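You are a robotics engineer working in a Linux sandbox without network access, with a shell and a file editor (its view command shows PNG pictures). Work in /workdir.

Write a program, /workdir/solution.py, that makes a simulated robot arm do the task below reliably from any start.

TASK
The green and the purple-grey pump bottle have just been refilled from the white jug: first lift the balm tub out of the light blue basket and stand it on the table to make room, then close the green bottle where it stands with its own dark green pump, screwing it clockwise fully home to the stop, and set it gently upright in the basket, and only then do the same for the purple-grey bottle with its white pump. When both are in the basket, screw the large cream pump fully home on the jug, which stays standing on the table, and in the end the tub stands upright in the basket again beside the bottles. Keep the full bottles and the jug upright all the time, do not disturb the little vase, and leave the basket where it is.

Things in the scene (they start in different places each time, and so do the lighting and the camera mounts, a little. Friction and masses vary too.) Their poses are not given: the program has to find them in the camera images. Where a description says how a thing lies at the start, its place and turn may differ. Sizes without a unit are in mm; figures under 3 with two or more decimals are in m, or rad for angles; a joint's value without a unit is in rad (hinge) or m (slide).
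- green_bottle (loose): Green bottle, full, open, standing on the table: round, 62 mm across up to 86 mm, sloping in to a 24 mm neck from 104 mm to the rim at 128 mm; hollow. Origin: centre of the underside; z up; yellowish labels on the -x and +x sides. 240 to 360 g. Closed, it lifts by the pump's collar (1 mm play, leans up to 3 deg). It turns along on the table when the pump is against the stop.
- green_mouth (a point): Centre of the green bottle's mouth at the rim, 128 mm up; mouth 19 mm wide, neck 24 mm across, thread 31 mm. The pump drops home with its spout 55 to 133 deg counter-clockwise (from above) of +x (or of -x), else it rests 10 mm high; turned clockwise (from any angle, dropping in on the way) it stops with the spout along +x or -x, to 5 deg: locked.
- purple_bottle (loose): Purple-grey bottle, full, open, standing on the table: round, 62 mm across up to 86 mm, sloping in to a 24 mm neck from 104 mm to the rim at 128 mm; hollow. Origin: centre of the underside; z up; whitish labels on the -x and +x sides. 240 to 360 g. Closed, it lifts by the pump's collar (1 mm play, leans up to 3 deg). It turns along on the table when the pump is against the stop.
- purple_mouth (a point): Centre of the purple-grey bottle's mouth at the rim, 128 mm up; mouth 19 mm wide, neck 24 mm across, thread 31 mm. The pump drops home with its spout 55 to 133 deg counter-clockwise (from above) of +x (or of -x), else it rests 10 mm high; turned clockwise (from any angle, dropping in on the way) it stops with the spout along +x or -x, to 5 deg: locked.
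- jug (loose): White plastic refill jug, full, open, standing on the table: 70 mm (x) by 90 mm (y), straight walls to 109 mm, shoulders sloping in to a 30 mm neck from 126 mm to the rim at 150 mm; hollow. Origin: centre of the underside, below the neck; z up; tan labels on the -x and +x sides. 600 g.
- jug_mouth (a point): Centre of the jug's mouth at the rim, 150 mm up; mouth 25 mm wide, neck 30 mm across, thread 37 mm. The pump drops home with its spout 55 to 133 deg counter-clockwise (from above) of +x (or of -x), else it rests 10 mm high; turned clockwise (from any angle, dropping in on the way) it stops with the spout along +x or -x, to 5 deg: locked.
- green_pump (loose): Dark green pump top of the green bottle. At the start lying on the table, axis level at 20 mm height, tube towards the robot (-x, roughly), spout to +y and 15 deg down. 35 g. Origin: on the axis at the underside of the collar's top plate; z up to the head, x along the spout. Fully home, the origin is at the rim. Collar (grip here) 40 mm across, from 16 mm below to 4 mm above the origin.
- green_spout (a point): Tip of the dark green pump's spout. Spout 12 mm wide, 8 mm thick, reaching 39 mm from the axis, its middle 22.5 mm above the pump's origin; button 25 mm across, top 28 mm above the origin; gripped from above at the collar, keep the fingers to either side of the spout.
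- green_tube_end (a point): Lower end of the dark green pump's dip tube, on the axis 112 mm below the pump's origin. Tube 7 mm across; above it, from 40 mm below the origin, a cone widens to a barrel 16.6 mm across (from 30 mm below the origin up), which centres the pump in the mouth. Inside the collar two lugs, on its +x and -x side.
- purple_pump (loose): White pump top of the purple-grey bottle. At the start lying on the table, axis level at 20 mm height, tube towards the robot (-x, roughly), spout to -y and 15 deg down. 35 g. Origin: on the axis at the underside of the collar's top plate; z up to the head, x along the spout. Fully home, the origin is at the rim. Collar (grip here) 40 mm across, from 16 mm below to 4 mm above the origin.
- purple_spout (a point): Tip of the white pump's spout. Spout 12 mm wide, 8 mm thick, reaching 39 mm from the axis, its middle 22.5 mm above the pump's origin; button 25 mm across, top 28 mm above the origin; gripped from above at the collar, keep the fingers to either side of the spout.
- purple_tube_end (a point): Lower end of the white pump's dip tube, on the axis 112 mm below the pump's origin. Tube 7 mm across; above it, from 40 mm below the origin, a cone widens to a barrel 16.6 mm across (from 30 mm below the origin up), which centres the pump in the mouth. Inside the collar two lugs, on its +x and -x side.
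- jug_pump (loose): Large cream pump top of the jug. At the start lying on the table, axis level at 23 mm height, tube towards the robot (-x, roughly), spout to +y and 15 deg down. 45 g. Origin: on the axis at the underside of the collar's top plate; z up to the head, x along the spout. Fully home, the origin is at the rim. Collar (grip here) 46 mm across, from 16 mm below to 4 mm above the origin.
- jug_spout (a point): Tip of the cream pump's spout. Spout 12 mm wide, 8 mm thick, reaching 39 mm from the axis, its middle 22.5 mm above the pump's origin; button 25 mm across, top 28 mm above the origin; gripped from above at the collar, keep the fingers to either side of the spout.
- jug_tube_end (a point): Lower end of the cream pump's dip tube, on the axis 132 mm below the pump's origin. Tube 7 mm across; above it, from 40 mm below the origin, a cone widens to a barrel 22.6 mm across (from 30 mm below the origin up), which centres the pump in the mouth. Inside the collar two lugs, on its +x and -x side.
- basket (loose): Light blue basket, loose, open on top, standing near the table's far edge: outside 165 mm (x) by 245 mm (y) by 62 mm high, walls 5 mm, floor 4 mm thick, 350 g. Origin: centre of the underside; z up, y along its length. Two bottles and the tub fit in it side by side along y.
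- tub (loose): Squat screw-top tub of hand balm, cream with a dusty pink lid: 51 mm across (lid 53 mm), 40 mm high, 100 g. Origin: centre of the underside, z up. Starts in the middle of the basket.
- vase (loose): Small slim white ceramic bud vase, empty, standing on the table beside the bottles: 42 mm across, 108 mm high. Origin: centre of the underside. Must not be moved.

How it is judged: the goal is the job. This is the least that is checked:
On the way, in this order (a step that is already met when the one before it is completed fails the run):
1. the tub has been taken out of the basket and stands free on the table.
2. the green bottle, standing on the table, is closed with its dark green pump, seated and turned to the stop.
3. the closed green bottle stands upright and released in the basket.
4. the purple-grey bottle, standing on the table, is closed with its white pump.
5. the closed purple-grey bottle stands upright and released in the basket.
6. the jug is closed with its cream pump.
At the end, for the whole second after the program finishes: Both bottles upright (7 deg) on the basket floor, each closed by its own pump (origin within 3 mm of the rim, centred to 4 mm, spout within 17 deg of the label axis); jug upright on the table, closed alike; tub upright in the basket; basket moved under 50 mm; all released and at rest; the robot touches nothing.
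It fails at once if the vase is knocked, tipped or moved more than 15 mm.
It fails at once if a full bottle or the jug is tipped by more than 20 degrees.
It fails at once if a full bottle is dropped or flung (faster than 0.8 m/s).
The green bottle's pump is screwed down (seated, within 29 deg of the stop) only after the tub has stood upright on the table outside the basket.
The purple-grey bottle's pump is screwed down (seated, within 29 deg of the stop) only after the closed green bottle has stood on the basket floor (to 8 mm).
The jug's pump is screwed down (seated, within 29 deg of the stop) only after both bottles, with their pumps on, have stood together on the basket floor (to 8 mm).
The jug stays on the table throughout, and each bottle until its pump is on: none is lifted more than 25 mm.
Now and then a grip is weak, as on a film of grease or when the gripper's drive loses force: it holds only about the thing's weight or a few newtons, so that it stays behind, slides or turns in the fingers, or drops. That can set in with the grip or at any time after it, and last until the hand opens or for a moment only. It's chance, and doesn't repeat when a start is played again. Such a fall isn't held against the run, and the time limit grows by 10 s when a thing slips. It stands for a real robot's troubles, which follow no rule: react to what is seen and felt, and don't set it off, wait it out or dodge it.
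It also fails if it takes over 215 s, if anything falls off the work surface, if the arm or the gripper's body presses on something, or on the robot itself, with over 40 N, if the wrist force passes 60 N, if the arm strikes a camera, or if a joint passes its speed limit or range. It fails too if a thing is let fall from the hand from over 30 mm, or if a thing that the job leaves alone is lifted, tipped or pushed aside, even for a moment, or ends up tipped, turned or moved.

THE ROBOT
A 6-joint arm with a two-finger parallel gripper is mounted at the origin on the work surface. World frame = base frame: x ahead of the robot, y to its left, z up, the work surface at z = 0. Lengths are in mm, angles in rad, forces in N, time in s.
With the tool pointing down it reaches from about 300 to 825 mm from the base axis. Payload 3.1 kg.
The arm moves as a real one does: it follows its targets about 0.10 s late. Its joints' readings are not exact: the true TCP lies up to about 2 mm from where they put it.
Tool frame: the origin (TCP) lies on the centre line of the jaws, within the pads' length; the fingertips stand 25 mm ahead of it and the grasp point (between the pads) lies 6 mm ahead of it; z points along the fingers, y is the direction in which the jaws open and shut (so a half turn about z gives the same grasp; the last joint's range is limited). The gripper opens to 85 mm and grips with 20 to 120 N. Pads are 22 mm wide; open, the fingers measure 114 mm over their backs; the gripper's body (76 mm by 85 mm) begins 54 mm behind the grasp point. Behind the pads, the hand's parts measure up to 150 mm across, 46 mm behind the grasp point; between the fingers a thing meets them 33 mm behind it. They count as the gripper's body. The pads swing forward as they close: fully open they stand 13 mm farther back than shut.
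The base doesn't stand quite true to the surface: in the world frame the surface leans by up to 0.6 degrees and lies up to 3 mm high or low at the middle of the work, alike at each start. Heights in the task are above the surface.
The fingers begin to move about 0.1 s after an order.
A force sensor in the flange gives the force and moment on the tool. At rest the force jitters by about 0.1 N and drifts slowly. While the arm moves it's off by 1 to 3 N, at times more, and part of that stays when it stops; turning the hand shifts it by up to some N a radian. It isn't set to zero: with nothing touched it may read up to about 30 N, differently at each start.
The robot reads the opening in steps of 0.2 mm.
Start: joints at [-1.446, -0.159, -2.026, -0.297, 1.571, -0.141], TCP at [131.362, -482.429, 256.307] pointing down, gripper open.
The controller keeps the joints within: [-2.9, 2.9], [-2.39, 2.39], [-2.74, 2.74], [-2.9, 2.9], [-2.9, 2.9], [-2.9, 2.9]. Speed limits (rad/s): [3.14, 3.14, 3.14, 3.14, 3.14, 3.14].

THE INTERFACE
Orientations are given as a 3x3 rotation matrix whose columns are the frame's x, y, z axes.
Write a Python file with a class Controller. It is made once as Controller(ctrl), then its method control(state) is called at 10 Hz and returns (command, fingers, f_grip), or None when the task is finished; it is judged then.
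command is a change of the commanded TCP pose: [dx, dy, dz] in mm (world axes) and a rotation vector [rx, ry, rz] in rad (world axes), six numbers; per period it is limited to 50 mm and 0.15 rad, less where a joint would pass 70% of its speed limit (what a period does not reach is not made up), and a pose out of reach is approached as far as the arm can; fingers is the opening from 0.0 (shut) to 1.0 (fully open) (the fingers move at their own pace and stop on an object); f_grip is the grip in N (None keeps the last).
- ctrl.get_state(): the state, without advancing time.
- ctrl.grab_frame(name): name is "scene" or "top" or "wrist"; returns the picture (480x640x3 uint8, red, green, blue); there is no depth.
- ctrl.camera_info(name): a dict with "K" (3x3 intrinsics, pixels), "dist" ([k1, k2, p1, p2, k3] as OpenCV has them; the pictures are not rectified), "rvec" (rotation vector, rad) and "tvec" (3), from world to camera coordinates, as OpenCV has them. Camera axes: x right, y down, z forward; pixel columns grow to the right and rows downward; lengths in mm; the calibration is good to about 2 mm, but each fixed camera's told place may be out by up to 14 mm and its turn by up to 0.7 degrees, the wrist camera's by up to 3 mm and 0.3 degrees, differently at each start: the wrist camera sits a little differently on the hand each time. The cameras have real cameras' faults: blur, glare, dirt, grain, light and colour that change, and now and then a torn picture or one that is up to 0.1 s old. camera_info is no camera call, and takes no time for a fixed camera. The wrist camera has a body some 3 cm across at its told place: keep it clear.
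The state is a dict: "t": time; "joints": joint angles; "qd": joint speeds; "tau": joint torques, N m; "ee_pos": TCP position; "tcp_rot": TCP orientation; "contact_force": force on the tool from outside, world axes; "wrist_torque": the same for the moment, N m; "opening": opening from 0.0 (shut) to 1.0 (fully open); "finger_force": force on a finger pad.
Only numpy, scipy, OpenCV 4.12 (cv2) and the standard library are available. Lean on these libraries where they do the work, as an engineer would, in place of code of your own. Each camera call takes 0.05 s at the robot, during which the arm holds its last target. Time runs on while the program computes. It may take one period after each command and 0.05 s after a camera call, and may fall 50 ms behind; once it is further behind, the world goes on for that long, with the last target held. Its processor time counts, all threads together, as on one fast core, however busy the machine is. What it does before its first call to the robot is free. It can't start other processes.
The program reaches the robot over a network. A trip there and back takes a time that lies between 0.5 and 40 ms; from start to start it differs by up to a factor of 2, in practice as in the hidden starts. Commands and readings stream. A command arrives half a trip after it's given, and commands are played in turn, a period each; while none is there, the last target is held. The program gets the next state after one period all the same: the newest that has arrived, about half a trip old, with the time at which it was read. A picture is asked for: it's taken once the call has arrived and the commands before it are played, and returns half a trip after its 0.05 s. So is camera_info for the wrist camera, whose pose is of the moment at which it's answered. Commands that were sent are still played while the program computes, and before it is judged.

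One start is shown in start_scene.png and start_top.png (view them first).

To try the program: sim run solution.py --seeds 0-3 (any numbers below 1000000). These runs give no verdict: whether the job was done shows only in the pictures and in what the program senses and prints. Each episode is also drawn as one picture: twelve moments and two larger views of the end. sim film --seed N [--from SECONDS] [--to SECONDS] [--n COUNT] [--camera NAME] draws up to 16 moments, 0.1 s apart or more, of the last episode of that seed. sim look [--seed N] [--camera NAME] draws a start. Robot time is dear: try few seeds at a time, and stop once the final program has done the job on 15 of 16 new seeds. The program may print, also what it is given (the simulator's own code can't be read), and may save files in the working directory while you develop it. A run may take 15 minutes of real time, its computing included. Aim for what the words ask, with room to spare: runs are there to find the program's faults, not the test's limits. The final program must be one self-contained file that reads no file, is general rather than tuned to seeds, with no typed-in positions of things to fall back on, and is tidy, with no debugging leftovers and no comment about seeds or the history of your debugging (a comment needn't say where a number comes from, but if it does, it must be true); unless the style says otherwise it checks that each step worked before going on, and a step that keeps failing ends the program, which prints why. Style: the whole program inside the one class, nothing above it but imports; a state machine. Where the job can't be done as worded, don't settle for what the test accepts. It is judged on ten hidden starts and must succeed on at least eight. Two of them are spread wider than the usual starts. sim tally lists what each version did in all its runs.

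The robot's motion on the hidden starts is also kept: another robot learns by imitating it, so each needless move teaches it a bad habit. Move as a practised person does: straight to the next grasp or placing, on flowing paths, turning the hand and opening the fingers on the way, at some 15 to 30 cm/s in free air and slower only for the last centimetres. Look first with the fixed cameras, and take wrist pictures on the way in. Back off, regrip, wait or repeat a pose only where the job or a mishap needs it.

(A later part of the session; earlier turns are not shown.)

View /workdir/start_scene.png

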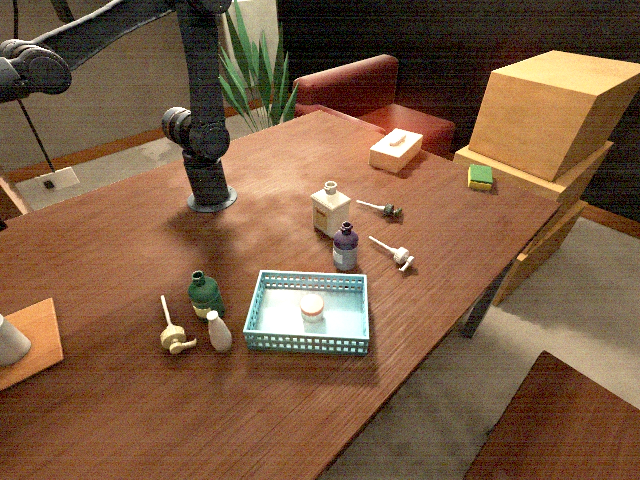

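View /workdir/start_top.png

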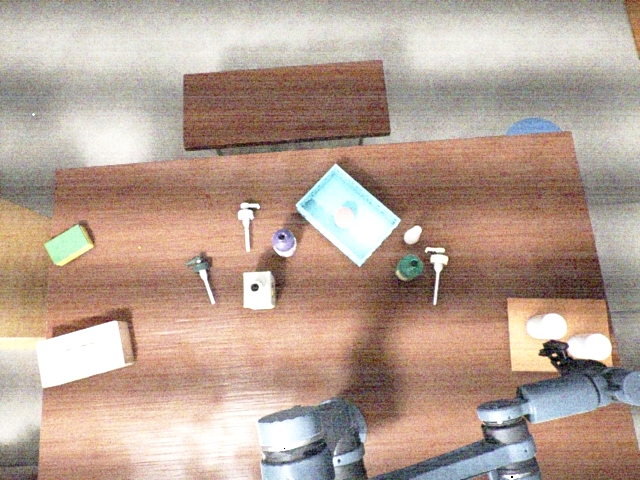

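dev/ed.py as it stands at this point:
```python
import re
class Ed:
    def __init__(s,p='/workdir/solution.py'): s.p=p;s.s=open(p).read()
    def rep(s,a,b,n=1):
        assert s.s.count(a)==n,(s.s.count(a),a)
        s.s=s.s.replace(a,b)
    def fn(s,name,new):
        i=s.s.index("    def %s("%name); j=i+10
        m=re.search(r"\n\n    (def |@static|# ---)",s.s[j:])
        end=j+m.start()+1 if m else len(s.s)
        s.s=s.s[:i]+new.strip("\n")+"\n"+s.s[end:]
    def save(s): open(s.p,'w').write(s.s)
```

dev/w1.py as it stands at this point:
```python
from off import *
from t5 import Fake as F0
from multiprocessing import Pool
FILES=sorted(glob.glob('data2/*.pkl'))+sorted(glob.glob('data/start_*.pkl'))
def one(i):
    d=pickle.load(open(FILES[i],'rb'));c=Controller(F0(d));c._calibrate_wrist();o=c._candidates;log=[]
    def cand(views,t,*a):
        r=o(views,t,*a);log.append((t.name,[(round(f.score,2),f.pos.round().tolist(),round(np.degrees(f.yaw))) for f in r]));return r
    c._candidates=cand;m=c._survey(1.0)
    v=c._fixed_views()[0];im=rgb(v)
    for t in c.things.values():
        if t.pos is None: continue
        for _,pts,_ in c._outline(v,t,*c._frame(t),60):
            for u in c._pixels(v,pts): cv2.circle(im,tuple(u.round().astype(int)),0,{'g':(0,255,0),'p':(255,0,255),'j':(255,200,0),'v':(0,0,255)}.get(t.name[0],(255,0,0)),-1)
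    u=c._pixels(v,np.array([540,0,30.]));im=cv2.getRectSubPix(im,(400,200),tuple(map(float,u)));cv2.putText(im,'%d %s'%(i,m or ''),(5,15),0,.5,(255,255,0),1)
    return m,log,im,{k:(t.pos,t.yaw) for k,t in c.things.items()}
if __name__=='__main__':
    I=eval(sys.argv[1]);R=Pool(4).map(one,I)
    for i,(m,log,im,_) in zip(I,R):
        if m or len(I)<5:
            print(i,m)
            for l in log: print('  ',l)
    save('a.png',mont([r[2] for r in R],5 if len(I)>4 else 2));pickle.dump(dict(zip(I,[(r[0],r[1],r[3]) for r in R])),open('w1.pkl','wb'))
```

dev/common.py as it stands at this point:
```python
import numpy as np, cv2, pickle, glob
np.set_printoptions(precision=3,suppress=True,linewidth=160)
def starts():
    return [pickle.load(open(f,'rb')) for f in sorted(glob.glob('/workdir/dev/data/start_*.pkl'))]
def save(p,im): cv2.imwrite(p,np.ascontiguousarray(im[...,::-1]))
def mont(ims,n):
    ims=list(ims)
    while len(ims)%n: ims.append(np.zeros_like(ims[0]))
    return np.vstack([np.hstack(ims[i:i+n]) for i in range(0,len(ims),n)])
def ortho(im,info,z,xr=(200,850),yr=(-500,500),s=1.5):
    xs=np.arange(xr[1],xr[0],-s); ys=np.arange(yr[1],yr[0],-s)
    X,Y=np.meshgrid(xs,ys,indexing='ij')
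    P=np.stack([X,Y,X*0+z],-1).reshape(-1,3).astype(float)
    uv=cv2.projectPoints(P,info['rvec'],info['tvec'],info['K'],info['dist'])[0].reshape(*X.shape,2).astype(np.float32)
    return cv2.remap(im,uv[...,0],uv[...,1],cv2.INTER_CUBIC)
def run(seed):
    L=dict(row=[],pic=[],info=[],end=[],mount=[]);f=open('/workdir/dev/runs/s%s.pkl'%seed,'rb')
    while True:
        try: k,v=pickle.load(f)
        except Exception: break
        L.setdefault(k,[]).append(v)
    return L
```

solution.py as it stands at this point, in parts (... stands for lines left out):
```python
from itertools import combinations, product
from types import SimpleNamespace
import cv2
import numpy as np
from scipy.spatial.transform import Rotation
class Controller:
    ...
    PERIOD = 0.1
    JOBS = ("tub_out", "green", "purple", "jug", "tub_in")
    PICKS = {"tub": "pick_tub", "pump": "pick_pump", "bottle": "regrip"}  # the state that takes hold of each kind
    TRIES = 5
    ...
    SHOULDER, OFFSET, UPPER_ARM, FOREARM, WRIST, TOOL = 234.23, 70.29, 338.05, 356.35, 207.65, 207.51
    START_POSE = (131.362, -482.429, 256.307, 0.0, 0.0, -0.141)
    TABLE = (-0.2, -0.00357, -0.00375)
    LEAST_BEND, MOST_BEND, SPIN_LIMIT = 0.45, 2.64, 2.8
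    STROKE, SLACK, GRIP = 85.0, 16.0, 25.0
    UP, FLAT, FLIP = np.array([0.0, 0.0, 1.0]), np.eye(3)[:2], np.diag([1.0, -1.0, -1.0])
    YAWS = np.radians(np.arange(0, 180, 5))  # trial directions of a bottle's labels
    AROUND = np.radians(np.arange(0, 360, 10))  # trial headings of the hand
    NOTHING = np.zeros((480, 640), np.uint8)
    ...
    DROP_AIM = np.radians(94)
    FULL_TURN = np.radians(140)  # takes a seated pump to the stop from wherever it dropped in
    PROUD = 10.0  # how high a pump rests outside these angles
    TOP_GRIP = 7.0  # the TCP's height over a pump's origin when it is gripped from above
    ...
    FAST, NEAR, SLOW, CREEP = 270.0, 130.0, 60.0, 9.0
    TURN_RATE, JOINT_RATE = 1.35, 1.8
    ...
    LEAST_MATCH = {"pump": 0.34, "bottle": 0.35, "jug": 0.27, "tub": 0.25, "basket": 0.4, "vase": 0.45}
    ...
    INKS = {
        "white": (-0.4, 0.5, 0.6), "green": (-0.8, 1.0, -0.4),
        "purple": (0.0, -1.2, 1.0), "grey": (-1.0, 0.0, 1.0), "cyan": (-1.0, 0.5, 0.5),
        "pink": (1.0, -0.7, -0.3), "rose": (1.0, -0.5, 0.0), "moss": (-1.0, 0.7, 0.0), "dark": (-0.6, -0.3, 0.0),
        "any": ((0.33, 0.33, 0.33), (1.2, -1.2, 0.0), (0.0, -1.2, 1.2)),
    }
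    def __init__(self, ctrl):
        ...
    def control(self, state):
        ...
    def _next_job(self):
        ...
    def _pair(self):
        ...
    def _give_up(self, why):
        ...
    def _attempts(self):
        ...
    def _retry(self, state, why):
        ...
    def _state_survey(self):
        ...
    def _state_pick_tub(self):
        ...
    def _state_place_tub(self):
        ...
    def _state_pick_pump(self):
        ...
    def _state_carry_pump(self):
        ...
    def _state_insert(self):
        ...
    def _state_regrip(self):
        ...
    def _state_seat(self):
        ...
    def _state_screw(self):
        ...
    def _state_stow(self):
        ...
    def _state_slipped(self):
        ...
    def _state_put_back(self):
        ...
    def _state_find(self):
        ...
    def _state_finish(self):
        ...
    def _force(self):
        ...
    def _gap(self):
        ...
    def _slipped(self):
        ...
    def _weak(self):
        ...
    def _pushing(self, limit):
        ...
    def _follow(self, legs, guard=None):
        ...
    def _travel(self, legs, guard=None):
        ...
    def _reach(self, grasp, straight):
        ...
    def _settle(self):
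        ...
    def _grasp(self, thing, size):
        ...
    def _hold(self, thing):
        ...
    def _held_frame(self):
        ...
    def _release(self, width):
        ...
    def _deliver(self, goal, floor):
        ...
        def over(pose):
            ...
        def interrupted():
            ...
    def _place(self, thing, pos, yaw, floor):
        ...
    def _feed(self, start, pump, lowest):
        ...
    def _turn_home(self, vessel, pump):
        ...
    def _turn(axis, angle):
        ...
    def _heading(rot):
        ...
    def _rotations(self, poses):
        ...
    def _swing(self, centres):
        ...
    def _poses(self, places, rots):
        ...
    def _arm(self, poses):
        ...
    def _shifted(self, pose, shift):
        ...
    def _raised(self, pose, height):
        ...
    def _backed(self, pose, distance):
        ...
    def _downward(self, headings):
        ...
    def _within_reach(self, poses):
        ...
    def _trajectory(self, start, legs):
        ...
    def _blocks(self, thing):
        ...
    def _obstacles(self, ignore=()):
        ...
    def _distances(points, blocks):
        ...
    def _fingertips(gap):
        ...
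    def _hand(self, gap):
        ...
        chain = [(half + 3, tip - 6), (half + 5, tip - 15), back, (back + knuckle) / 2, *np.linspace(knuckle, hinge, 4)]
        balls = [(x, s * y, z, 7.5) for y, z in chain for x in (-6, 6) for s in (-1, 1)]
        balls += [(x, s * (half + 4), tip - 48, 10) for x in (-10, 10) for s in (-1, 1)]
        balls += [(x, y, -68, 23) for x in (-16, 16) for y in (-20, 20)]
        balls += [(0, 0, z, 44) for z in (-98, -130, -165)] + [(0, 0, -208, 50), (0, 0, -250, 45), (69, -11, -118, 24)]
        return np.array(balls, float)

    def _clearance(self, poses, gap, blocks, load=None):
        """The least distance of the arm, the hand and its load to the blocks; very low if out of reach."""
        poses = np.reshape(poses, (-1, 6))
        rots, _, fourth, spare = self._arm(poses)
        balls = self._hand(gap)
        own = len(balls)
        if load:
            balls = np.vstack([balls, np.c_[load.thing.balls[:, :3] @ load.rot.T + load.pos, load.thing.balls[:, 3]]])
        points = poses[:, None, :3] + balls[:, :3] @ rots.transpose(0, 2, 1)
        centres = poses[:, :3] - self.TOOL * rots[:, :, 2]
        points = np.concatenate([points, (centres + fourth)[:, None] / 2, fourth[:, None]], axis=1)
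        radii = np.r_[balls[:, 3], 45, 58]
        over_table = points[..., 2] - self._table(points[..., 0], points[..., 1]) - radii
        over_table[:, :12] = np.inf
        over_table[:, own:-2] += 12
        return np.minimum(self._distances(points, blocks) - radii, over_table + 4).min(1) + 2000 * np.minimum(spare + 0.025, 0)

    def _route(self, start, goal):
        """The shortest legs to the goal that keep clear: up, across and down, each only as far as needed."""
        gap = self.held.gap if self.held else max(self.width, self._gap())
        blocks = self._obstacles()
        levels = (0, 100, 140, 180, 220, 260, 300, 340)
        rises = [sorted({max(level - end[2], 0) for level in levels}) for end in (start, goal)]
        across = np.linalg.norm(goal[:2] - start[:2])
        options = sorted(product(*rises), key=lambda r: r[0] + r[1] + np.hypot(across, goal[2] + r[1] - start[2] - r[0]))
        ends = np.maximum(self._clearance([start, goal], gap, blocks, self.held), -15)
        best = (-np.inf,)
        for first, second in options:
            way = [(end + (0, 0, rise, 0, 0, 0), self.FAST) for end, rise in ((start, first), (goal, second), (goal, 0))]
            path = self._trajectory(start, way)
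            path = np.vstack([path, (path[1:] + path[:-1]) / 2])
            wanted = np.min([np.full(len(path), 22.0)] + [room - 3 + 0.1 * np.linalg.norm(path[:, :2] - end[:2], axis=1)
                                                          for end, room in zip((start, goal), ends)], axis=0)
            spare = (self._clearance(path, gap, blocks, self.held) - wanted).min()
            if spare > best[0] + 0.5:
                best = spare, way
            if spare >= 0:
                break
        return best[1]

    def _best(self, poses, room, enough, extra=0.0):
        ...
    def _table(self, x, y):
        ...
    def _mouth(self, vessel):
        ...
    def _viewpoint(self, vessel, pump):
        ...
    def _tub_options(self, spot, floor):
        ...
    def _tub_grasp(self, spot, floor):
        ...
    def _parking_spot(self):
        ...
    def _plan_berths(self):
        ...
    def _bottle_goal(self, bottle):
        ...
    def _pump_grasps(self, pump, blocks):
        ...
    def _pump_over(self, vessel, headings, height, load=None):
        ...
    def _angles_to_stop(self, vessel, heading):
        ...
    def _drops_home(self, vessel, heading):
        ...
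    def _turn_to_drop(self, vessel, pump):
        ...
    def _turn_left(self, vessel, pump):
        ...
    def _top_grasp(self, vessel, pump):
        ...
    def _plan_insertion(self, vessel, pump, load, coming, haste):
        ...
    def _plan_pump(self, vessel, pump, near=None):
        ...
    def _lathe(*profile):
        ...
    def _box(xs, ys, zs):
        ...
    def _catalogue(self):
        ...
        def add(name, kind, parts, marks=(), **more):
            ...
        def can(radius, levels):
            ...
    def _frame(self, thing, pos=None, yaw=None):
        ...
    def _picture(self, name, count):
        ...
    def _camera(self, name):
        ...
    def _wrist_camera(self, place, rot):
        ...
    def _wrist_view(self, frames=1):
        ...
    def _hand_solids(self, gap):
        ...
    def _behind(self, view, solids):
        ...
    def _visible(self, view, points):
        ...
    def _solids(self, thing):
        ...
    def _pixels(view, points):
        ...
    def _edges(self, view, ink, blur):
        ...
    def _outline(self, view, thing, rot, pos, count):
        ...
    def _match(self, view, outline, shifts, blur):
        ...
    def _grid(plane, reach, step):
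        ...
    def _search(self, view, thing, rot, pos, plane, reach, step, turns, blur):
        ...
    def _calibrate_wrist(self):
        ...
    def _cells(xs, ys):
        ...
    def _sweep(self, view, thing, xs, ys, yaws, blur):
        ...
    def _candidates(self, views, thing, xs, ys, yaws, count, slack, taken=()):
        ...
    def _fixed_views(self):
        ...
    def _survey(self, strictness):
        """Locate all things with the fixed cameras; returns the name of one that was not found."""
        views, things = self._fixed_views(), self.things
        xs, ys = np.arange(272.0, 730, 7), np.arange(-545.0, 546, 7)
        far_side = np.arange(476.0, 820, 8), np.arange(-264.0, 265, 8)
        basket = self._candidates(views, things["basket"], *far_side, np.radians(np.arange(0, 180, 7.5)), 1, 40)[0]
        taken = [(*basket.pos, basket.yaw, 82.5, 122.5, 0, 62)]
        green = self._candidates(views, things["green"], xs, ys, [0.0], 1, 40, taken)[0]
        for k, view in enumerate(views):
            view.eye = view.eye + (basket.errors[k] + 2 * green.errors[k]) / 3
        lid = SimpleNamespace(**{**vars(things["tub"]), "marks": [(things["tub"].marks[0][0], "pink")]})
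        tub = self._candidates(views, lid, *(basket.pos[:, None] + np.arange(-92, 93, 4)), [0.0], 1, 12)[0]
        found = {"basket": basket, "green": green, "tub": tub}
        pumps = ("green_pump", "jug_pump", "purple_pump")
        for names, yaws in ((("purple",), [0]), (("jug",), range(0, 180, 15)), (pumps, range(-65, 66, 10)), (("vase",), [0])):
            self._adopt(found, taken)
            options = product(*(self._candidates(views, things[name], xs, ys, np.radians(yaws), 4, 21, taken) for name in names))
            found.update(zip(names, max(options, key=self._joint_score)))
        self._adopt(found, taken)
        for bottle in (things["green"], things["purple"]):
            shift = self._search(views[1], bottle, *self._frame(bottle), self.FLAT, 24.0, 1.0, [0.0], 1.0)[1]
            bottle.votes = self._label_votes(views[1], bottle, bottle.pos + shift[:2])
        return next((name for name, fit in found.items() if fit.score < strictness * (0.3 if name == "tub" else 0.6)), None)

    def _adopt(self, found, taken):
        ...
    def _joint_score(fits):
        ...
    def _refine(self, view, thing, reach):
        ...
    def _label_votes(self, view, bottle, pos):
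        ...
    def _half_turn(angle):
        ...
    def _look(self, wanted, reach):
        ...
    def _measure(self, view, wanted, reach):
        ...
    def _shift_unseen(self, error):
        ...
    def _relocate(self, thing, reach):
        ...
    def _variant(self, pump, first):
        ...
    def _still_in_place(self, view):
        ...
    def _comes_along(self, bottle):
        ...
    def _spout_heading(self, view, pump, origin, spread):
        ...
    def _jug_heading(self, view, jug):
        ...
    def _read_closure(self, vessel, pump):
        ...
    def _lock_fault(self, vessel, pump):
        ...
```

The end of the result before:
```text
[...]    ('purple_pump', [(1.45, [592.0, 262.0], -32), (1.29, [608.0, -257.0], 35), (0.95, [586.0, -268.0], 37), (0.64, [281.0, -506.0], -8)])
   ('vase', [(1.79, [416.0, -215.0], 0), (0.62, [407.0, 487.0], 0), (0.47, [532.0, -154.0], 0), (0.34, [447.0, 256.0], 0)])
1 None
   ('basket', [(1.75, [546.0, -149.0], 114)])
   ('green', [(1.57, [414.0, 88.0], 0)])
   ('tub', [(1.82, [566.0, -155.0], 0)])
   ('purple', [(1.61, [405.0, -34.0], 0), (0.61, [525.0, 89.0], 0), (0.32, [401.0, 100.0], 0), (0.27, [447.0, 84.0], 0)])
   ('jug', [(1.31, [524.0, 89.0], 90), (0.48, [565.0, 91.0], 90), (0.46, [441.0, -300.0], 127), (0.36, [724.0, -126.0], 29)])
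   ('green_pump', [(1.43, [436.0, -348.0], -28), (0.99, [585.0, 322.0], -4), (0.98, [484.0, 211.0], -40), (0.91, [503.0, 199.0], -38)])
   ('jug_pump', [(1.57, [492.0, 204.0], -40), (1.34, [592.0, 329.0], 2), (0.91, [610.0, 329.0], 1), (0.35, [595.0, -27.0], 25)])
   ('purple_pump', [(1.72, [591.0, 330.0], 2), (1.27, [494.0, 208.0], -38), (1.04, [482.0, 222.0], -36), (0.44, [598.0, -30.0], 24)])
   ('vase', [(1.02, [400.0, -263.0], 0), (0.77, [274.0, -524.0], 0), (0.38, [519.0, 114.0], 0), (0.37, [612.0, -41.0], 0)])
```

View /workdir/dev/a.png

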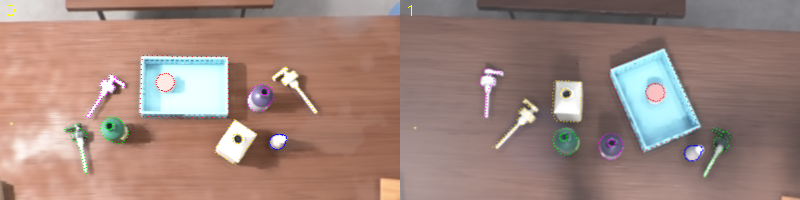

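```bash
cd /workdir/dev; python3 - <<'E'
from ed import Ed
e=Ed();rep,fn=e.rep,e.fn
rep('''        for names, yaws in ((("purple",), [0]), (("jug",), range(0, 180, 15)), (pumps, range(-65, 66, 10)), (("vase",), [0])):
            self._adopt(found, taken)
            options = product(*(self._candidates(views, things[name], xs, ys, np.radians(yaws), 4, 21, taken) for name in names))
            found.update(zip(names, max(options, key=self._joint_score)))
''','''        for names, yaws in ((("purple",), [0]), (("jug",), range(0, 180, 15)), (pumps, range(-65, 66, 10)), (("vase",), [0])):
            self._adopt(found, taken)
            across = ys if names is pumps else ys[np.abs(ys) < 470]
            fits = [self._candidates(views, things[name], xs, across, np.radians(yaws), 4, 21, taken) for name in names]
            found.update(zip(names, max(product(*fits), key=self._joint_score)))
''')
e.save()
E
cat > w2.py <<'E'
from w1 import *
def plan(i):
    d=pickle.load(open(FILES[i],'rb'));c=Controller(F0(d)); c.control(d['state']); T=c.things;s='%d %s'%(i,c.state);bad=False
    for t in T.values(): t.seen_from=500.
    P={k:t.pos for k,t in T.items()}
    r0=c._tub_options(T['tub'].pos,4.)[1].max();T['tub'].pos=c._parking_spot();T['tub'].floor=0;c.pose=c._tub_grasp(T['tub'].pos,0.);s+=' tub%.0f'%r0;bad|=r0<5
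    def go(goal,start=None):
        a=c.pose if start is None else start;path=c._trajectory(a,c._route(a,goal));c.pose=goal
        return c._clearance(path,c.held.gap if c.held else c.width,c._obstacles(),c.held).min()
    for n in('green','purple','jug'):
        v,pump=T[n],T[n+'_pump'];c.width=2*pump.collar+16;c.now=dict(opening=c.width/85);st=c._raised(c.pose,40);p=c._plan_pump(v,pump);a=go(c._backed(p.grasp,105),st)
        c.pose=p.grasp;c.now=dict(opening=2*pump.collar/85);c._hold(pump);pump.heading=p.heading
        b=go(c._viewpoint(v,pump),c._raised(p.grasp,30));_,h,room=c._plan_insertion(v,pump,c.held,c.pose,2.);e=go(c._pump_over(v,h,pump.tube+26)[0])
        over=c._pump_over(v,h,0)[0];c.held=None;c.pose=over;pump.on=v;pump.pos=v.pos;pump.yaw=h;pump.left=c.FULL_TURN;c.width=85
        g=c._top_grasp(v,pump);f=go(c._raised(g,50),c._backed(over,40));c.pose=g
        sw=c._clearance(g+np.outer(np.linspace(0,2.44 if n!='jug' else 1.9,9),np.eye(6)[5]),2*pump.collar,c._obstacles([v])).min()
        k=99
        if n!='jug':
            c.now=dict(opening=40/85);c._hold(v);goal=c._bottle_goal(v);k=go(c._raised(goal,35),c._raised(g,55));c.held=None;c._place(v,v.berth,0.,4.);c.pose=goal
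        s+=' | '+' '.join('%.0f'%x for x in(a,p.room,b,room,e,f,sw,k));bad|=min(a,p.room,b,room,e,f,sw,k)<4
    r=c._tub_options(T['tub'].berth,4.)[1].max();bad|=r<6
    return s+' berth %.0f'%r if bad else '',P
if __name__=='__main__':
    R=Pool(4).map(plan,range(72));N=pickle.load(open('w1_old.pkl','rb'))
    print('\n'.join(r for r,_ in R if r));print(max(np.linalg.norm(R[i][1][k]-N[i][2][k][0]) for i in range(2,42) for k in R[i][1]),R[0][1]['green_pump'],R[1][1]['vase'])
E
python3 w2.py
```

```text
0 survey tub15 | 22 15 28 99 24 25 76 13 | 12 22 22 30 24 28 68 15 | -3 39 48 54 24 22 78 99 berth 10
2 survey tub45 | 22 36 48 66 24 24 48 14 | 3 21 48 21 24 32 66 13 | 1 39 48 69 24 22 78 99 berth 10
6 survey tub20 | 20 28 28 39 24 23 59 13 | 12 36 28 36 24 22 56 15 | -2 39 48 94 24 23 105 99 berth 10
8 survey tub43 | 22 25 27 25 24 25 51 13 | -4 15 28 23 23 31 51 15 | 6 39 25 83 24 22 90 99 berth 9
9 survey tub24 | 22 10 28 25 24 26 63 13 | -1 36 47 67 24 30 63 15 | 14 29 33 77 24 23 84 99 berth 10
10 survey tub18 | 22 19 28 19 24 24 35 13 | 12 39 48 45 24 -1 36 10 | 1 39 48 112 24 25 97 99 berth 10
11 survey tub26 | 21 16 22 59 24 26 32 14 | 12 28 30 84 24 30 67 15 | 1 42 47 47 24 28 54 99 berth 10
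13 survey tub35 | 21 3 13 76 24 24 71 13 | 12 15 31 111 24 32 90 15 | 2 39 47 61 24 28 99 99 berth 10
16 survey tub37 | 20 16 30 51 24 30 81 14 | 3 23 27 42 24 30 80 15 | 14 39 48 95 24 24 92 99 berth 10
17 survey tub10 | 19 15 24 15 24 21 35 14 | -3 10 9 18 24 18 67 9 | 16 42 39 147 24 23 132 99 berth 10
19 survey tub16 | 21 12 29 56 24 27 65 13 | -0 30 42 85 24 25 57 10 | 16 39 48 55 24 23 77 99 berth 10
20 survey tub41 | 19 36 30 51 24 29 87 13 | -0 39 36 71 24 32 111 12 | 1 39 48 40 24 25 69 99 berth 10
22 survey tub34 | 19 23 47 23 24 27 38 14 | -3 3 15 45 24 25 61 15 | -3 42 47 56 24 22 45 99 berth 10
24 survey tub32 | 21 20 29 20 24 24 61 14 | -5 19 23 30 24 30 60 15 | 16 42 48 97 24 22 121 99 berth 10
25 survey tub33 | 19 23 37 23 24 25 49 14 | -5 36 29 45 24 30 31 15 | 14 39 48 98 24 23 83 99 berth 10
27 survey tub30 | 19 12 19 33 24 24 61 13 | -0 36 47 46 24 30 59 15 | 6 33 43 33 24 24 62 99 berth 9
29 survey tub34 | 21 21 37 21 24 24 44 13 | 3 36 25 74 24 25 115 8 | 16 39 48 92 24 24 101 99 berth 10
30 survey tub14 | 19 18 26 18 24 23 51 14 | -5 21 49 21 24 20 68 14 | 2 39 48 75 24 22 105 99 berth 10
32 survey tub37 | 22 33 47 61 24 27 43 14 | -3 14 19 42 24 -37 24 -4 | 14 23 33 39 24 24 48 99 berth 10
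34 survey tub28 | 22 24 26 24 24 29 38 12 | -1 20 29 20 24 26 41 15 | 10 39 31 102 24 23 120 99 berth 9
35 survey tub49 | 19 39 23 45 24 22 57 14 | -2 36 40 136 24 30 141 15 | 14 36 44 36 24 23 48 99 berth 10
36 survey tub5 | 22 25 31 25 24 24 38 14 | 7 39 48 57 24 32 55 13 | 2 12 21 83 24 23 121 99 berth 10
38 survey tub24 | 22 36 33 62 24 25 64 15 | 12 26 23 26 24 25 95 15 | 1 39 45 43 24 25 68 99 berth 9
39 survey tub15 | 22 5 31 5 24 20 30 13 | 12 3 14 32 24 27 69 13 | 2 39 48 57 24 22 115 99 berth 10
41 survey tub40 | 19 14 23 21 24 26 44 14 | -4 18 35 18 24 25 58 15 | 16 21 24 100 24 24 134 99 berth 9
42 survey tub43 | 21 22 23 50 24 33 73 12 | 11 36 48 59 24 30 34 14 | -2 6 12 27 24 28 136 99 berth 10
44 survey tub19 | 21 24 22 24 24 24 49 14 | -5 22 27 22 24 25 47 15 | 2 36 47 60 24 24 93 99 berth 10
47 survey tub29 | 22 12 24 60 24 24 66 14 | -4 36 32 55 24 30 59 15 | 14 39 34 94 24 22 169 99 berth 10
48 survey tub35 | 19 30 25 39 24 27 61 12 | -0 36 29 55 24 32 34 12 | 16 39 38 65 24 23 95 99 berth 10
49 survey tub31 | 22 18 23 19 24 18 45 14 | -3 12 23 26 24 23 47 14 | 2 39 48 112 24 24 87 99 berth 10
50 survey tub33 | 19 28 48 28 24 30 61 13 | -3 18 32 18 24 18 43 9 | 16 42 47 148 24 23 155 99 berth 9
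54 survey tub40 | 22 17 24 17 24 16 58 12 | -4 7 24 79 24 31 66 14 | -2 32 30 79 24 22 62 99 berth 10
55 survey tub35 | 19 24 43 24 24 24 46 13 | 7 32 29 39 24 30 84 15 | -3 37 48 37 24 23 75 99 berth 10
56 survey tub11 | 22 2 34 34 24 28 33 13 | 11 29 23 49 24 30 69 15 | 16 41 48 83 24 22 83 99 berth 10
57 survey tub14 | 22 36 38 77 24 23 95 13 | -3 13 40 26 24 26 60 15 | 14 35 45 158 24 32 145 99 berth 9
58 survey tub32 | 22 5 20 35 24 26 45 14 | 12 3 14 36 24 24 34 15 | 14 28 34 88 24 25 84 99 berth 10
59 survey tub38 | 22 36 38 40 24 22 90 13 | -1 18 37 68 24 30 50 15 | 14 39 48 47 24 23 55 99 berth 10
60 survey tub38 | 22 26 29 26 24 29 66 12 | -4 39 25 60 24 23 76 15 | 16 39 48 78 24 24 126 99 berth 10
63 survey tub12 | 19 36 37 56 24 27 58 14 | 4 34 27 34 24 25 53 14 | -2 29 30 29 24 23 89 99 berth 10
68 survey tub38 | 22 13 28 51 24 30 64 -5 | 2 19 28 44 24 30 57 14 | -3 35 48 92 24 25 93 99 berth 10
71 survey tub42 | 19 31 22 34 24 29 65 12 | -0 36 29 42 24 30 43 8 | 16 36 25 60 24 23 112 99 berth 10
1.0033166406306842 [448.204 345.204] [ 400.005 -262.994]
```

```bash
cd /workdir/dev; sed -e 's/c._place(v,v.berth,0.,4.)/c._place(v,v.berth,c._heading(c._rotations([goal])[0]@hr),4.)/' -e 's/goal=c._bottle_goal(v);/goal=c._bottle_goal(v);hr=c.held.rot;/' -e 's/^        return c._clearance(path,c.held.gap.*/        cl=c._clearance(path,c.held.gap if c.held else c.width,c._obstacles(),c.held);k=cl.argmin();return (cl[k]<3 and print(i,"k",k,len(path),cl[k].round(),"spare",c._arm(path)[3][k].round(3),path[k].round(2),goal.round(2))) or cl[k]/' w2.py > w3.py; python3 w3.py | grep -v "| [0-9 ]* | [0-9 ]* | [0-9 ]* berth"
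```

```text
2 k 0 20 -1.0 spare 0.482 [579.76 -90.84 176.65   0.    -0.    -2.01] [ 576.77 -434.02  115.3     0.59   -0.24   -0.34]
4 k 1 23 -5.0 spare 0.402 [650.75  64.15 174.68   0.01   0.01  -2.4 ] [483.55 362.53 111.4    0.59   0.23   0.33]
30 k 1 21 -5.0 spare 0.422 [635.82 -20.23 175.53   0.02   0.01  -1.83] [662.28 334.08 110.8    0.57   0.29   0.42]
32 k 0 20 -3.0 spare 0.51 [555.04 -84.92 177.45   0.    -0.    -1.66] [ 453.37 -353.75  124.74    0.5    -0.06   -0.34]
32 k 17 18 -37.0 spare -0.06 [409.   -29.   183.45   0.     0.    -2.86] [409.   -29.   183.45   0.     0.    -2.86]
32 k 0 25 -4.0 spare -0.06 [409.   -29.   191.45   0.     0.    -2.86] [635.85 -77.49 171.82   0.     0.    -1.28]
34 k 0 25 -4.0 spare 0.347 [ 562.85 -142.37  176.92    0.      0.     -2.45] [477.88 389.82 101.     0.71   0.32   0.34]
55 k 1 18 -3.0 spare 0.482 [578.37  85.44 175.69   0.02   0.    -1.84] [656.01 339.3  120.65   0.49   0.05   0.09]
57 k 0 18 2.0 spare 0.329 [707.43 -72.92 179.55   0.     0.    -2.12] [ 670.07 -251.36  115.69    0.55   -0.35   -0.69]
10 k 17 18 -1.0 spare -0.042 [439.44 -75.44 183.51   0.     0.    -2.84] [439.44 -75.44 183.51   0.     0.    -2.84]
12 k 0 29 -0.0 spare 0.447 [551.89 120.38 179.38   0.     0.    -2.35] [706.61 256.19 100.48   0.63   0.48   0.57]
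12 k 0 22 1.0 spare 0.417 [632.14 122.56 179.08   0.     0.    -2.01] [521.47 327.57 102.49   0.75   0.2    0.21]
35 k 0 23 2.0 spare 0.499 [508.67   2.71 179.97   0.     0.    -2.23] [654.64 298.99 110.98   0.59   0.23   0.32]
36 k 0 16 1.0 spare 0.474 [ 585.53 -100.46  180.09    0.      0.     -1.34] [ 485.36 -325.17  115.26    0.56   -0.3    -0.43]
38 k 0 21 1.0 spare 0.517 [547.33 -90.56 180.19   0.     0.    -1.86] [546.27 307.13 112.65   0.57   0.28   0.41]
39 k 0 24 2.0 spare 0.477 [590.83 -37.06 177.15   0.     0.    -2.26] [515.78 372.16 112.58   0.6    0.21   0.29]
50 k 0 26 1.0 spare 0.492 [574.72 -61.51 176.66   0.    -0.    -1.45] [458.39 503.4  113.66   0.63  -0.11   0.03]
53 k 0 22 -2.0 spare 0.111 [666.39  13.48 175.96   0.    -0.    -2.69] [612.47 299.8  111.24   0.63  -0.02  -0.03]
54 k 1 19 -5.0 spare 0.469 [590.37  69.97 175.27   0.02   0.    -1.86] [512.11 327.8  114.1    0.63   0.05   0.24]
54 k 0 24 -2.0 spare 0.536 [526.86 103.36 176.7    0.    -0.    -1.67] [ 649.87 -368.88  105.7     0.56   -0.57   -0.56]
5 k 0 16 2.0 spare 0.495 [575.51 -12.77 179.79   0.     0.    -0.84] [709.19 143.59 111.27   0.57   0.29   0.42]
5 k 0 21 -1.0 spare 0.471 [590.21 -89.   177.69   0.     0.    -0.96] [504.7  223.19 113.06   0.55   0.31   0.46]
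8 k 1 21 -4.0 spare 0.539 [509.   -91.91 177.46   0.02   0.01  -1.66] [582.79 199.45 114.22   0.61   0.19   0.44]
9 k 0 23 -4.0 spare 0.381 [666.71 -87.74 176.35   0.     0.    -2.32] [599.42 298.   111.14   0.55   0.32   0.47]
25 k 0 22 -0.0 spare 0.504 [ 555.17 -115.26  180.25    0.      0.     -2.07] [611.37 237.19 111.34   0.58   0.25   0.36]
26 k 0 19 -4.0 spare 0.408 [645.71 -74.54 176.19   0.01  -0.    -0.91] [ 492.18 -416.79  103.85    0.74   -0.24   -0.25]
27 k 0 21 -0.0 spare 0.523 [516.65  15.88 179.9    0.     0.    -1.33] [494.33 210.55 111.74   0.5    0.4    0.62]
29 k 1 22 -4.0 spare 0.499 [564.11  80.26 176.13   0.01  -0.01  -2.2 ] [ 586.58 -379.31  113.87    0.43   -0.47   -0.78]
40 k 0 25 2.0 spare 0.036 [635.09 -22.06 179.62   0.     0.    -2.76] [568.84 461.37 118.9    0.47   0.15   0.29]
41 k 1 24 -3.0 spare 0.355 [688.85  20.83 176.57   0.02   0.01  -1.94] [509.26 309.43 101.11   0.68   0.38   0.43]
44 k 0 19 -0.0 spare 0.484 [585.75   8.48 179.68   0.     0.    -1.68] [ 626.32 -328.78  113.55    0.43   -0.47   -0.78]
60 k 0 22 2.0 spare 0.484 [ 558.36 -164.12  177.06    0.      0.     -2.32] [691.34 275.02 119.14   0.48   0.08   0.14]
19 k 0 16 1.0 spare 0.473 [591.02  65.96 175.78   0.01   0.    -1.56] [575.92 299.91 111.34   0.62   0.07   0.1 ]
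20 k 0 26 1.0 spare 0.323 [711.33 -77.02 179.55   0.     0.    -0.9 ] [507.3  404.58 112.54   0.62   0.09   0.12]
22 k 2 24 -5.0 spare 0.5 [558.48 -40.5  176.79   0.04  -0.01  -2.16] [ 561.73 -369.6   106.09    0.76   -0.18   -0.34]
22 k 0 23 2.0 spare 0.473 [593.54  50.5  179.49   0.     0.    -1.6 ] [544.72 497.16 120.49   0.49   0.01   0.02]
24 k 0 17 0.0 spare 0.391 [660.27 -75.94 179.73   0.     0.    -1.79] [ 676.77 -197.79  112.85    0.55   -0.31   -0.46]
46 k 1 13 -4.0 spare 0.442 [ 601.73 -125.1   175.9     0.03   -0.03   -1.14] [ 553.55 -298.5   105.79    0.53   -0.59   -0.6 ]
47 k 1 18 -5.0 spare 0.435 [623.33 -27.1  174.47   0.02   0.    -1.85] [682.44 148.46 111.5    0.63   0.01   0.02]
48 k 0 20 -4.0 spare 0.521 [550.65 -25.38 176.51   0.     0.    -1.56] [659.23 351.66 118.98   0.48   0.1    0.2 ]
68 k 13 14 -5.0 spare -0.035 [674.7   41.99 171.23   0.     0.    -2.83] [674.7   41.99 171.23   0.     0.    -2.83]
68 k 2 28 2.0 spare 0.127 [670.    55.38 173.05   0.03   0.02  -2.67] [578.55 315.79 111.16   0.55   0.32   0.47]
69 k 0 23 2.0 spare 0.124 [559.54 -60.11 180.03   0.     0.    -2.68] [ 584.83 -413.83  113.98    0.47   -0.44   -0.7 ]
2 survey tub45 | 22 36 48 66 24 24 48 14 | 12 21 48 21 24 32 66 16 | -1 39 48 69 24 22 78 99 berth 10
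4 survey tub7 | 22 36 23 38 24 30 46 14 | -5 31 22 75 24 30 84 15 | 9 39 28 77 24 23 121 99 berth 9
5 survey tub18 | 22 32 24 35 24 25 70 12 | 2 36 49 69 24 30 75 15 | -1 39 47 52 24 23 85 99 berth 10
8 survey tub43 | 22 25 27 25 24 25 51 13 | -4 15 28 23 23 31 51 15 | 11 39 25 83 24 22 90 99 berth 9
9 survey tub24 | 22 10 28 25 24 26 63 13 | -4 36 47 67 24 30 63 15 | 16 29 33 77 24 23 84 99 berth 10
10 survey tub18 | 22 19 28 19 24 24 35 13 | 12 39 48 45 24 -1 36 10 | 11 39 48 112 24 25 97 99 berth 10
12 survey tub14 | 19 15 20 18 24 25 39 14 | -0 12 31 15 24 25 43 15 | 1 36 47 48 24 24 87 99 berth 10
22 survey tub34 | 19 23 47 23 24 27 38 14 | -5 3 15 45 24 25 61 15 | 2 42 47 56 24 22 45 99 berth 10
25 survey tub33 | 19 23 37 23 24 25 49 14 | -0 36 29 45 24 30 31 15 | 16 39 48 98 24 23 83 99 berth 10
26 survey tub29 | 21 33 26 85 24 24 121 12 | -4 20 25 20 24 24 50 13 | 16 41 48 54 24 22 87 99 berth 10
27 survey tub30 | 19 12 19 33 24 24 61 13 | -0 36 47 46 24 30 59 15 | 16 33 43 33 24 24 62 99 berth 9
29 survey tub34 | 21 21 37 21 24 24 44 13 | -4 36 25 74 24 25 115 16 | 11 39 48 92 24 24 101 99 berth 10
30 survey tub14 | 19 18 26 18 24 23 51 14 | -5 21 49 21 24 20 68 14 | 11 39 48 75 24 22 105 99 berth 10
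32 survey tub37 | 22 33 47 61 24 27 43 14 | -3 14 19 42 24 -37 24 -4 | 14 23 33 39 24 24 48 99 berth 10
34 survey tub28 | 22 24 26 24 24 29 38 12 | -4 20 29 20 24 26 41 15 | 16 39 31 102 24 23 120 99 berth 9
41 survey tub40 | 19 14 23 21 24 26 44 14 | -3 18 35 18 24 25 58 15 | 9 21 24 100 24 24 134 99 berth 9
44 survey tub19 | 21 24 22 24 24 24 49 14 | -0 22 27 22 24 25 47 15 | 16 36 47 60 24 24 93 99 berth 10
46 survey tub16 | 22 10 24 24 24 22 65 13 | 12 36 48 47 24 30 146 15 | -4 32 48 43 24 22 54 99 berth 10
47 survey tub29 | 22 12 24 60 24 24 66 14 | -5 36 32 55 24 30 59 15 | 11 39 34 94 24 22 169 99 berth 10
48 survey tub35 | 19 30 25 39 24 27 61 12 | -4 36 29 51 24 32 34 15 | 11 39 38 65 24 23 95 99 berth 10
53 survey tub41 | 21 39 48 51 24 28 67 14 | -2 36 32 73 24 10 99 15 | 16 39 48 72 24 23 87 99 berth 10
54 survey tub40 | 22 17 24 17 24 16 58 12 | -5 7 24 79 24 31 66 14 | -2 32 30 79 24 22 62 99 berth 10
55 survey tub35 | 19 24 43 24 24 24 46 13 | 6 32 29 39 24 30 84 15 | -3 37 48 37 24 23 75 99 berth 10
68 survey tub38 | 22 13 28 51 24 30 64 -5 | 2 19 28 44 24 30 57 14 | 10 35 48 92 24 25 93 99 berth 10
1.0033166406306842 [448.204 345.204] [ 400.005 -262.994]
```

```bash
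cd /workdir/dev; python3 - <<'E'
from ed import Ed
e=Ed();rep,fn=e.rep,e.fn
rep('''    def _clearance(self, poses, gap, blocks, load=None):
        """The least distance of the arm, the hand and its load to the blocks; very low if out of reach."""
        poses = np.reshape(poses, (-1, 6))
        rots, _, fourth, spare = self._arm(poses)
''','''    def _clearance(self, poses, gap, blocks, load=None):
        """The room at each pose; very low if it is out of reach."""
        return self._room(poses, gap, blocks, load) + 2000 * np.minimum(self._arm(poses)[3] + 0.02, 0)

    def _room(self, poses, gap, blocks, load):
        """The least distance of the arm, the hand and its load to the blocks and the table."""
        rots, _, fourth, _ = self._arm(poses)
''')
rep(".min(1) + 2000 * np.minimum(spare + 0.025, 0)",".min(1)")
rep("ends = np.maximum(self._clearance([start, goal], gap, blocks, self.held), -15)","ends = self._room(np.array([start, goal]), gap, blocks, self.held)")
rep("spare = (self._clearance(path, gap, blocks, self.held) - wanted).min()","spare = (self._room(path, gap, blocks, self.held) - wanted).min()")
e.save()
E
sed -i 's/cl=c._clearance(path/cl=c._room(path/; s/c._hold(v);goal/v.yaw=pump.yaw;c._hold(v);goal/' w3.py; python3 w3.py | grep -v "| [0-9 ]* | [0-9 ]* | [0-9 ]* berth"
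python3 - <<'E'
from common import *
for s in list(range(200,208))+list(range(300,308)):
    R=run(s)['row'];F=np.array([r['st']['contact_force'] for r in R]);d=np.linalg.norm(F[3:]-F[:-3],axis=1);o=[];k=0
    while k<len(d):
        if d[k]>7.5: r=R[k+3];o.append('%.1f %s/%s %.0f'%(r['st']['t'],r['state'],r['job'],d[k:k+5].max()));k+=10
        k+=1
    print(s,o)
E
```

```text
1.0033166406306842 [448.204 345.204] [ 400.005 -262.994]
200 ['9.0 place_tub/tub_out 9', '10.5 place_tub/tub_out 15', '31.3 stow/green 10', '46.0 put_back/purple 11', '72.2 stow/purple 12', '106.4 place_tub/tub_in 11']
201 ['10.7 place_tub/tub_out 16', '29.7 stow/green 11', '52.5 stow/purple 12', '81.3 place_tub/tub_in 9']
202 ['29.4 stow/green 12', '51.3 stow/purple 10', '79.8 place_tub/tub_in 14']
203 ['11.1 place_tub/tub_out 12', '29.0 stow/green 12', '43.6 insert/purple 22', '51.2 put_back/purple 12', '70.0 stow/purple 10', '91.4 screw/jug 11', '100.5 place_tub/tub_in 12']
204 ['10.3 place_tub/tub_out 10', '28.2 stow/green 8', '49.6 stow/purple 9', '78.1 place_tub/tub_in 8']
205 ['9.9 place_tub/tub_out 12', '32.1 stow/green 11', '54.8 stow/purple 13', '75.9 screw/jug 13', '84.0 put_back/tub_in 19', '89.9 place_tub/tub_in 10']
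206 ['11.1 place_tub/tub_out 9', '29.8 stow/green 14', '51.8 stow/purple 10', '82.3 place_tub/tub_in 11']
207 ['9.3 place_tub/tub_out 10', '34.4 stow/green 14', '63.5 stow/purple 12', '86.7 screw/jug 13', '94.3 place_tub/tub_in 10']
300 ['10.2 place_tub/tub_out 9', '32.8 stow/green 12', '56.0 stow/purple 10', '83.7 place_tub/tub_in 10', '85.1 place_tub/tub_in 11']
301 ['10.7 place_tub/tub_out 24', '28.9 stow/green 11', '59.4 stow/purple 11', '88.7 place_tub/tub_in 9']
302 ['4.8 pick_tub/tub_out 10', '10.3 place_tub/tub_out 9', '35.8 stow/green 11', '58.0 stow/purple 12', '59.2 stow/purple 9', '79.7 screw/jug 8']
303 ['11.0 place_tub/tub_out 10', '21.5 put_back/green 23', '44.9 stow/green 12', '67.3 stow/purple 10', '95.9 place_tub/tub_in 11']
304 ['10.5 place_tub/tub_out 15', '29.9 stow/green 11', '51.6 stow/purple 9', '80.7 place_tub/tub_in 11']
305 ['10.5 place_tub/tub_out 11', '28.7 stow/green 9', '51.8 stow/purple 10', '56.2 pick_pump/jug 10', '82.3 pick_tub/tub_in 11', '87.2 place_tub/tub_in 11']
306 ['9.8 place_tub/tub_out 12', '60.3 stow/purple 10', '82.2 screw/jug 8', '89.7 place_tub/tub_in 12']
307 ['8.1 place_tub/tub_out 8', '10.2 place_tub/tub_out 10', '29.0 stow/green 11', '50.8 stow/purple 11', '79.8 place_tub/tub_in 14']
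```

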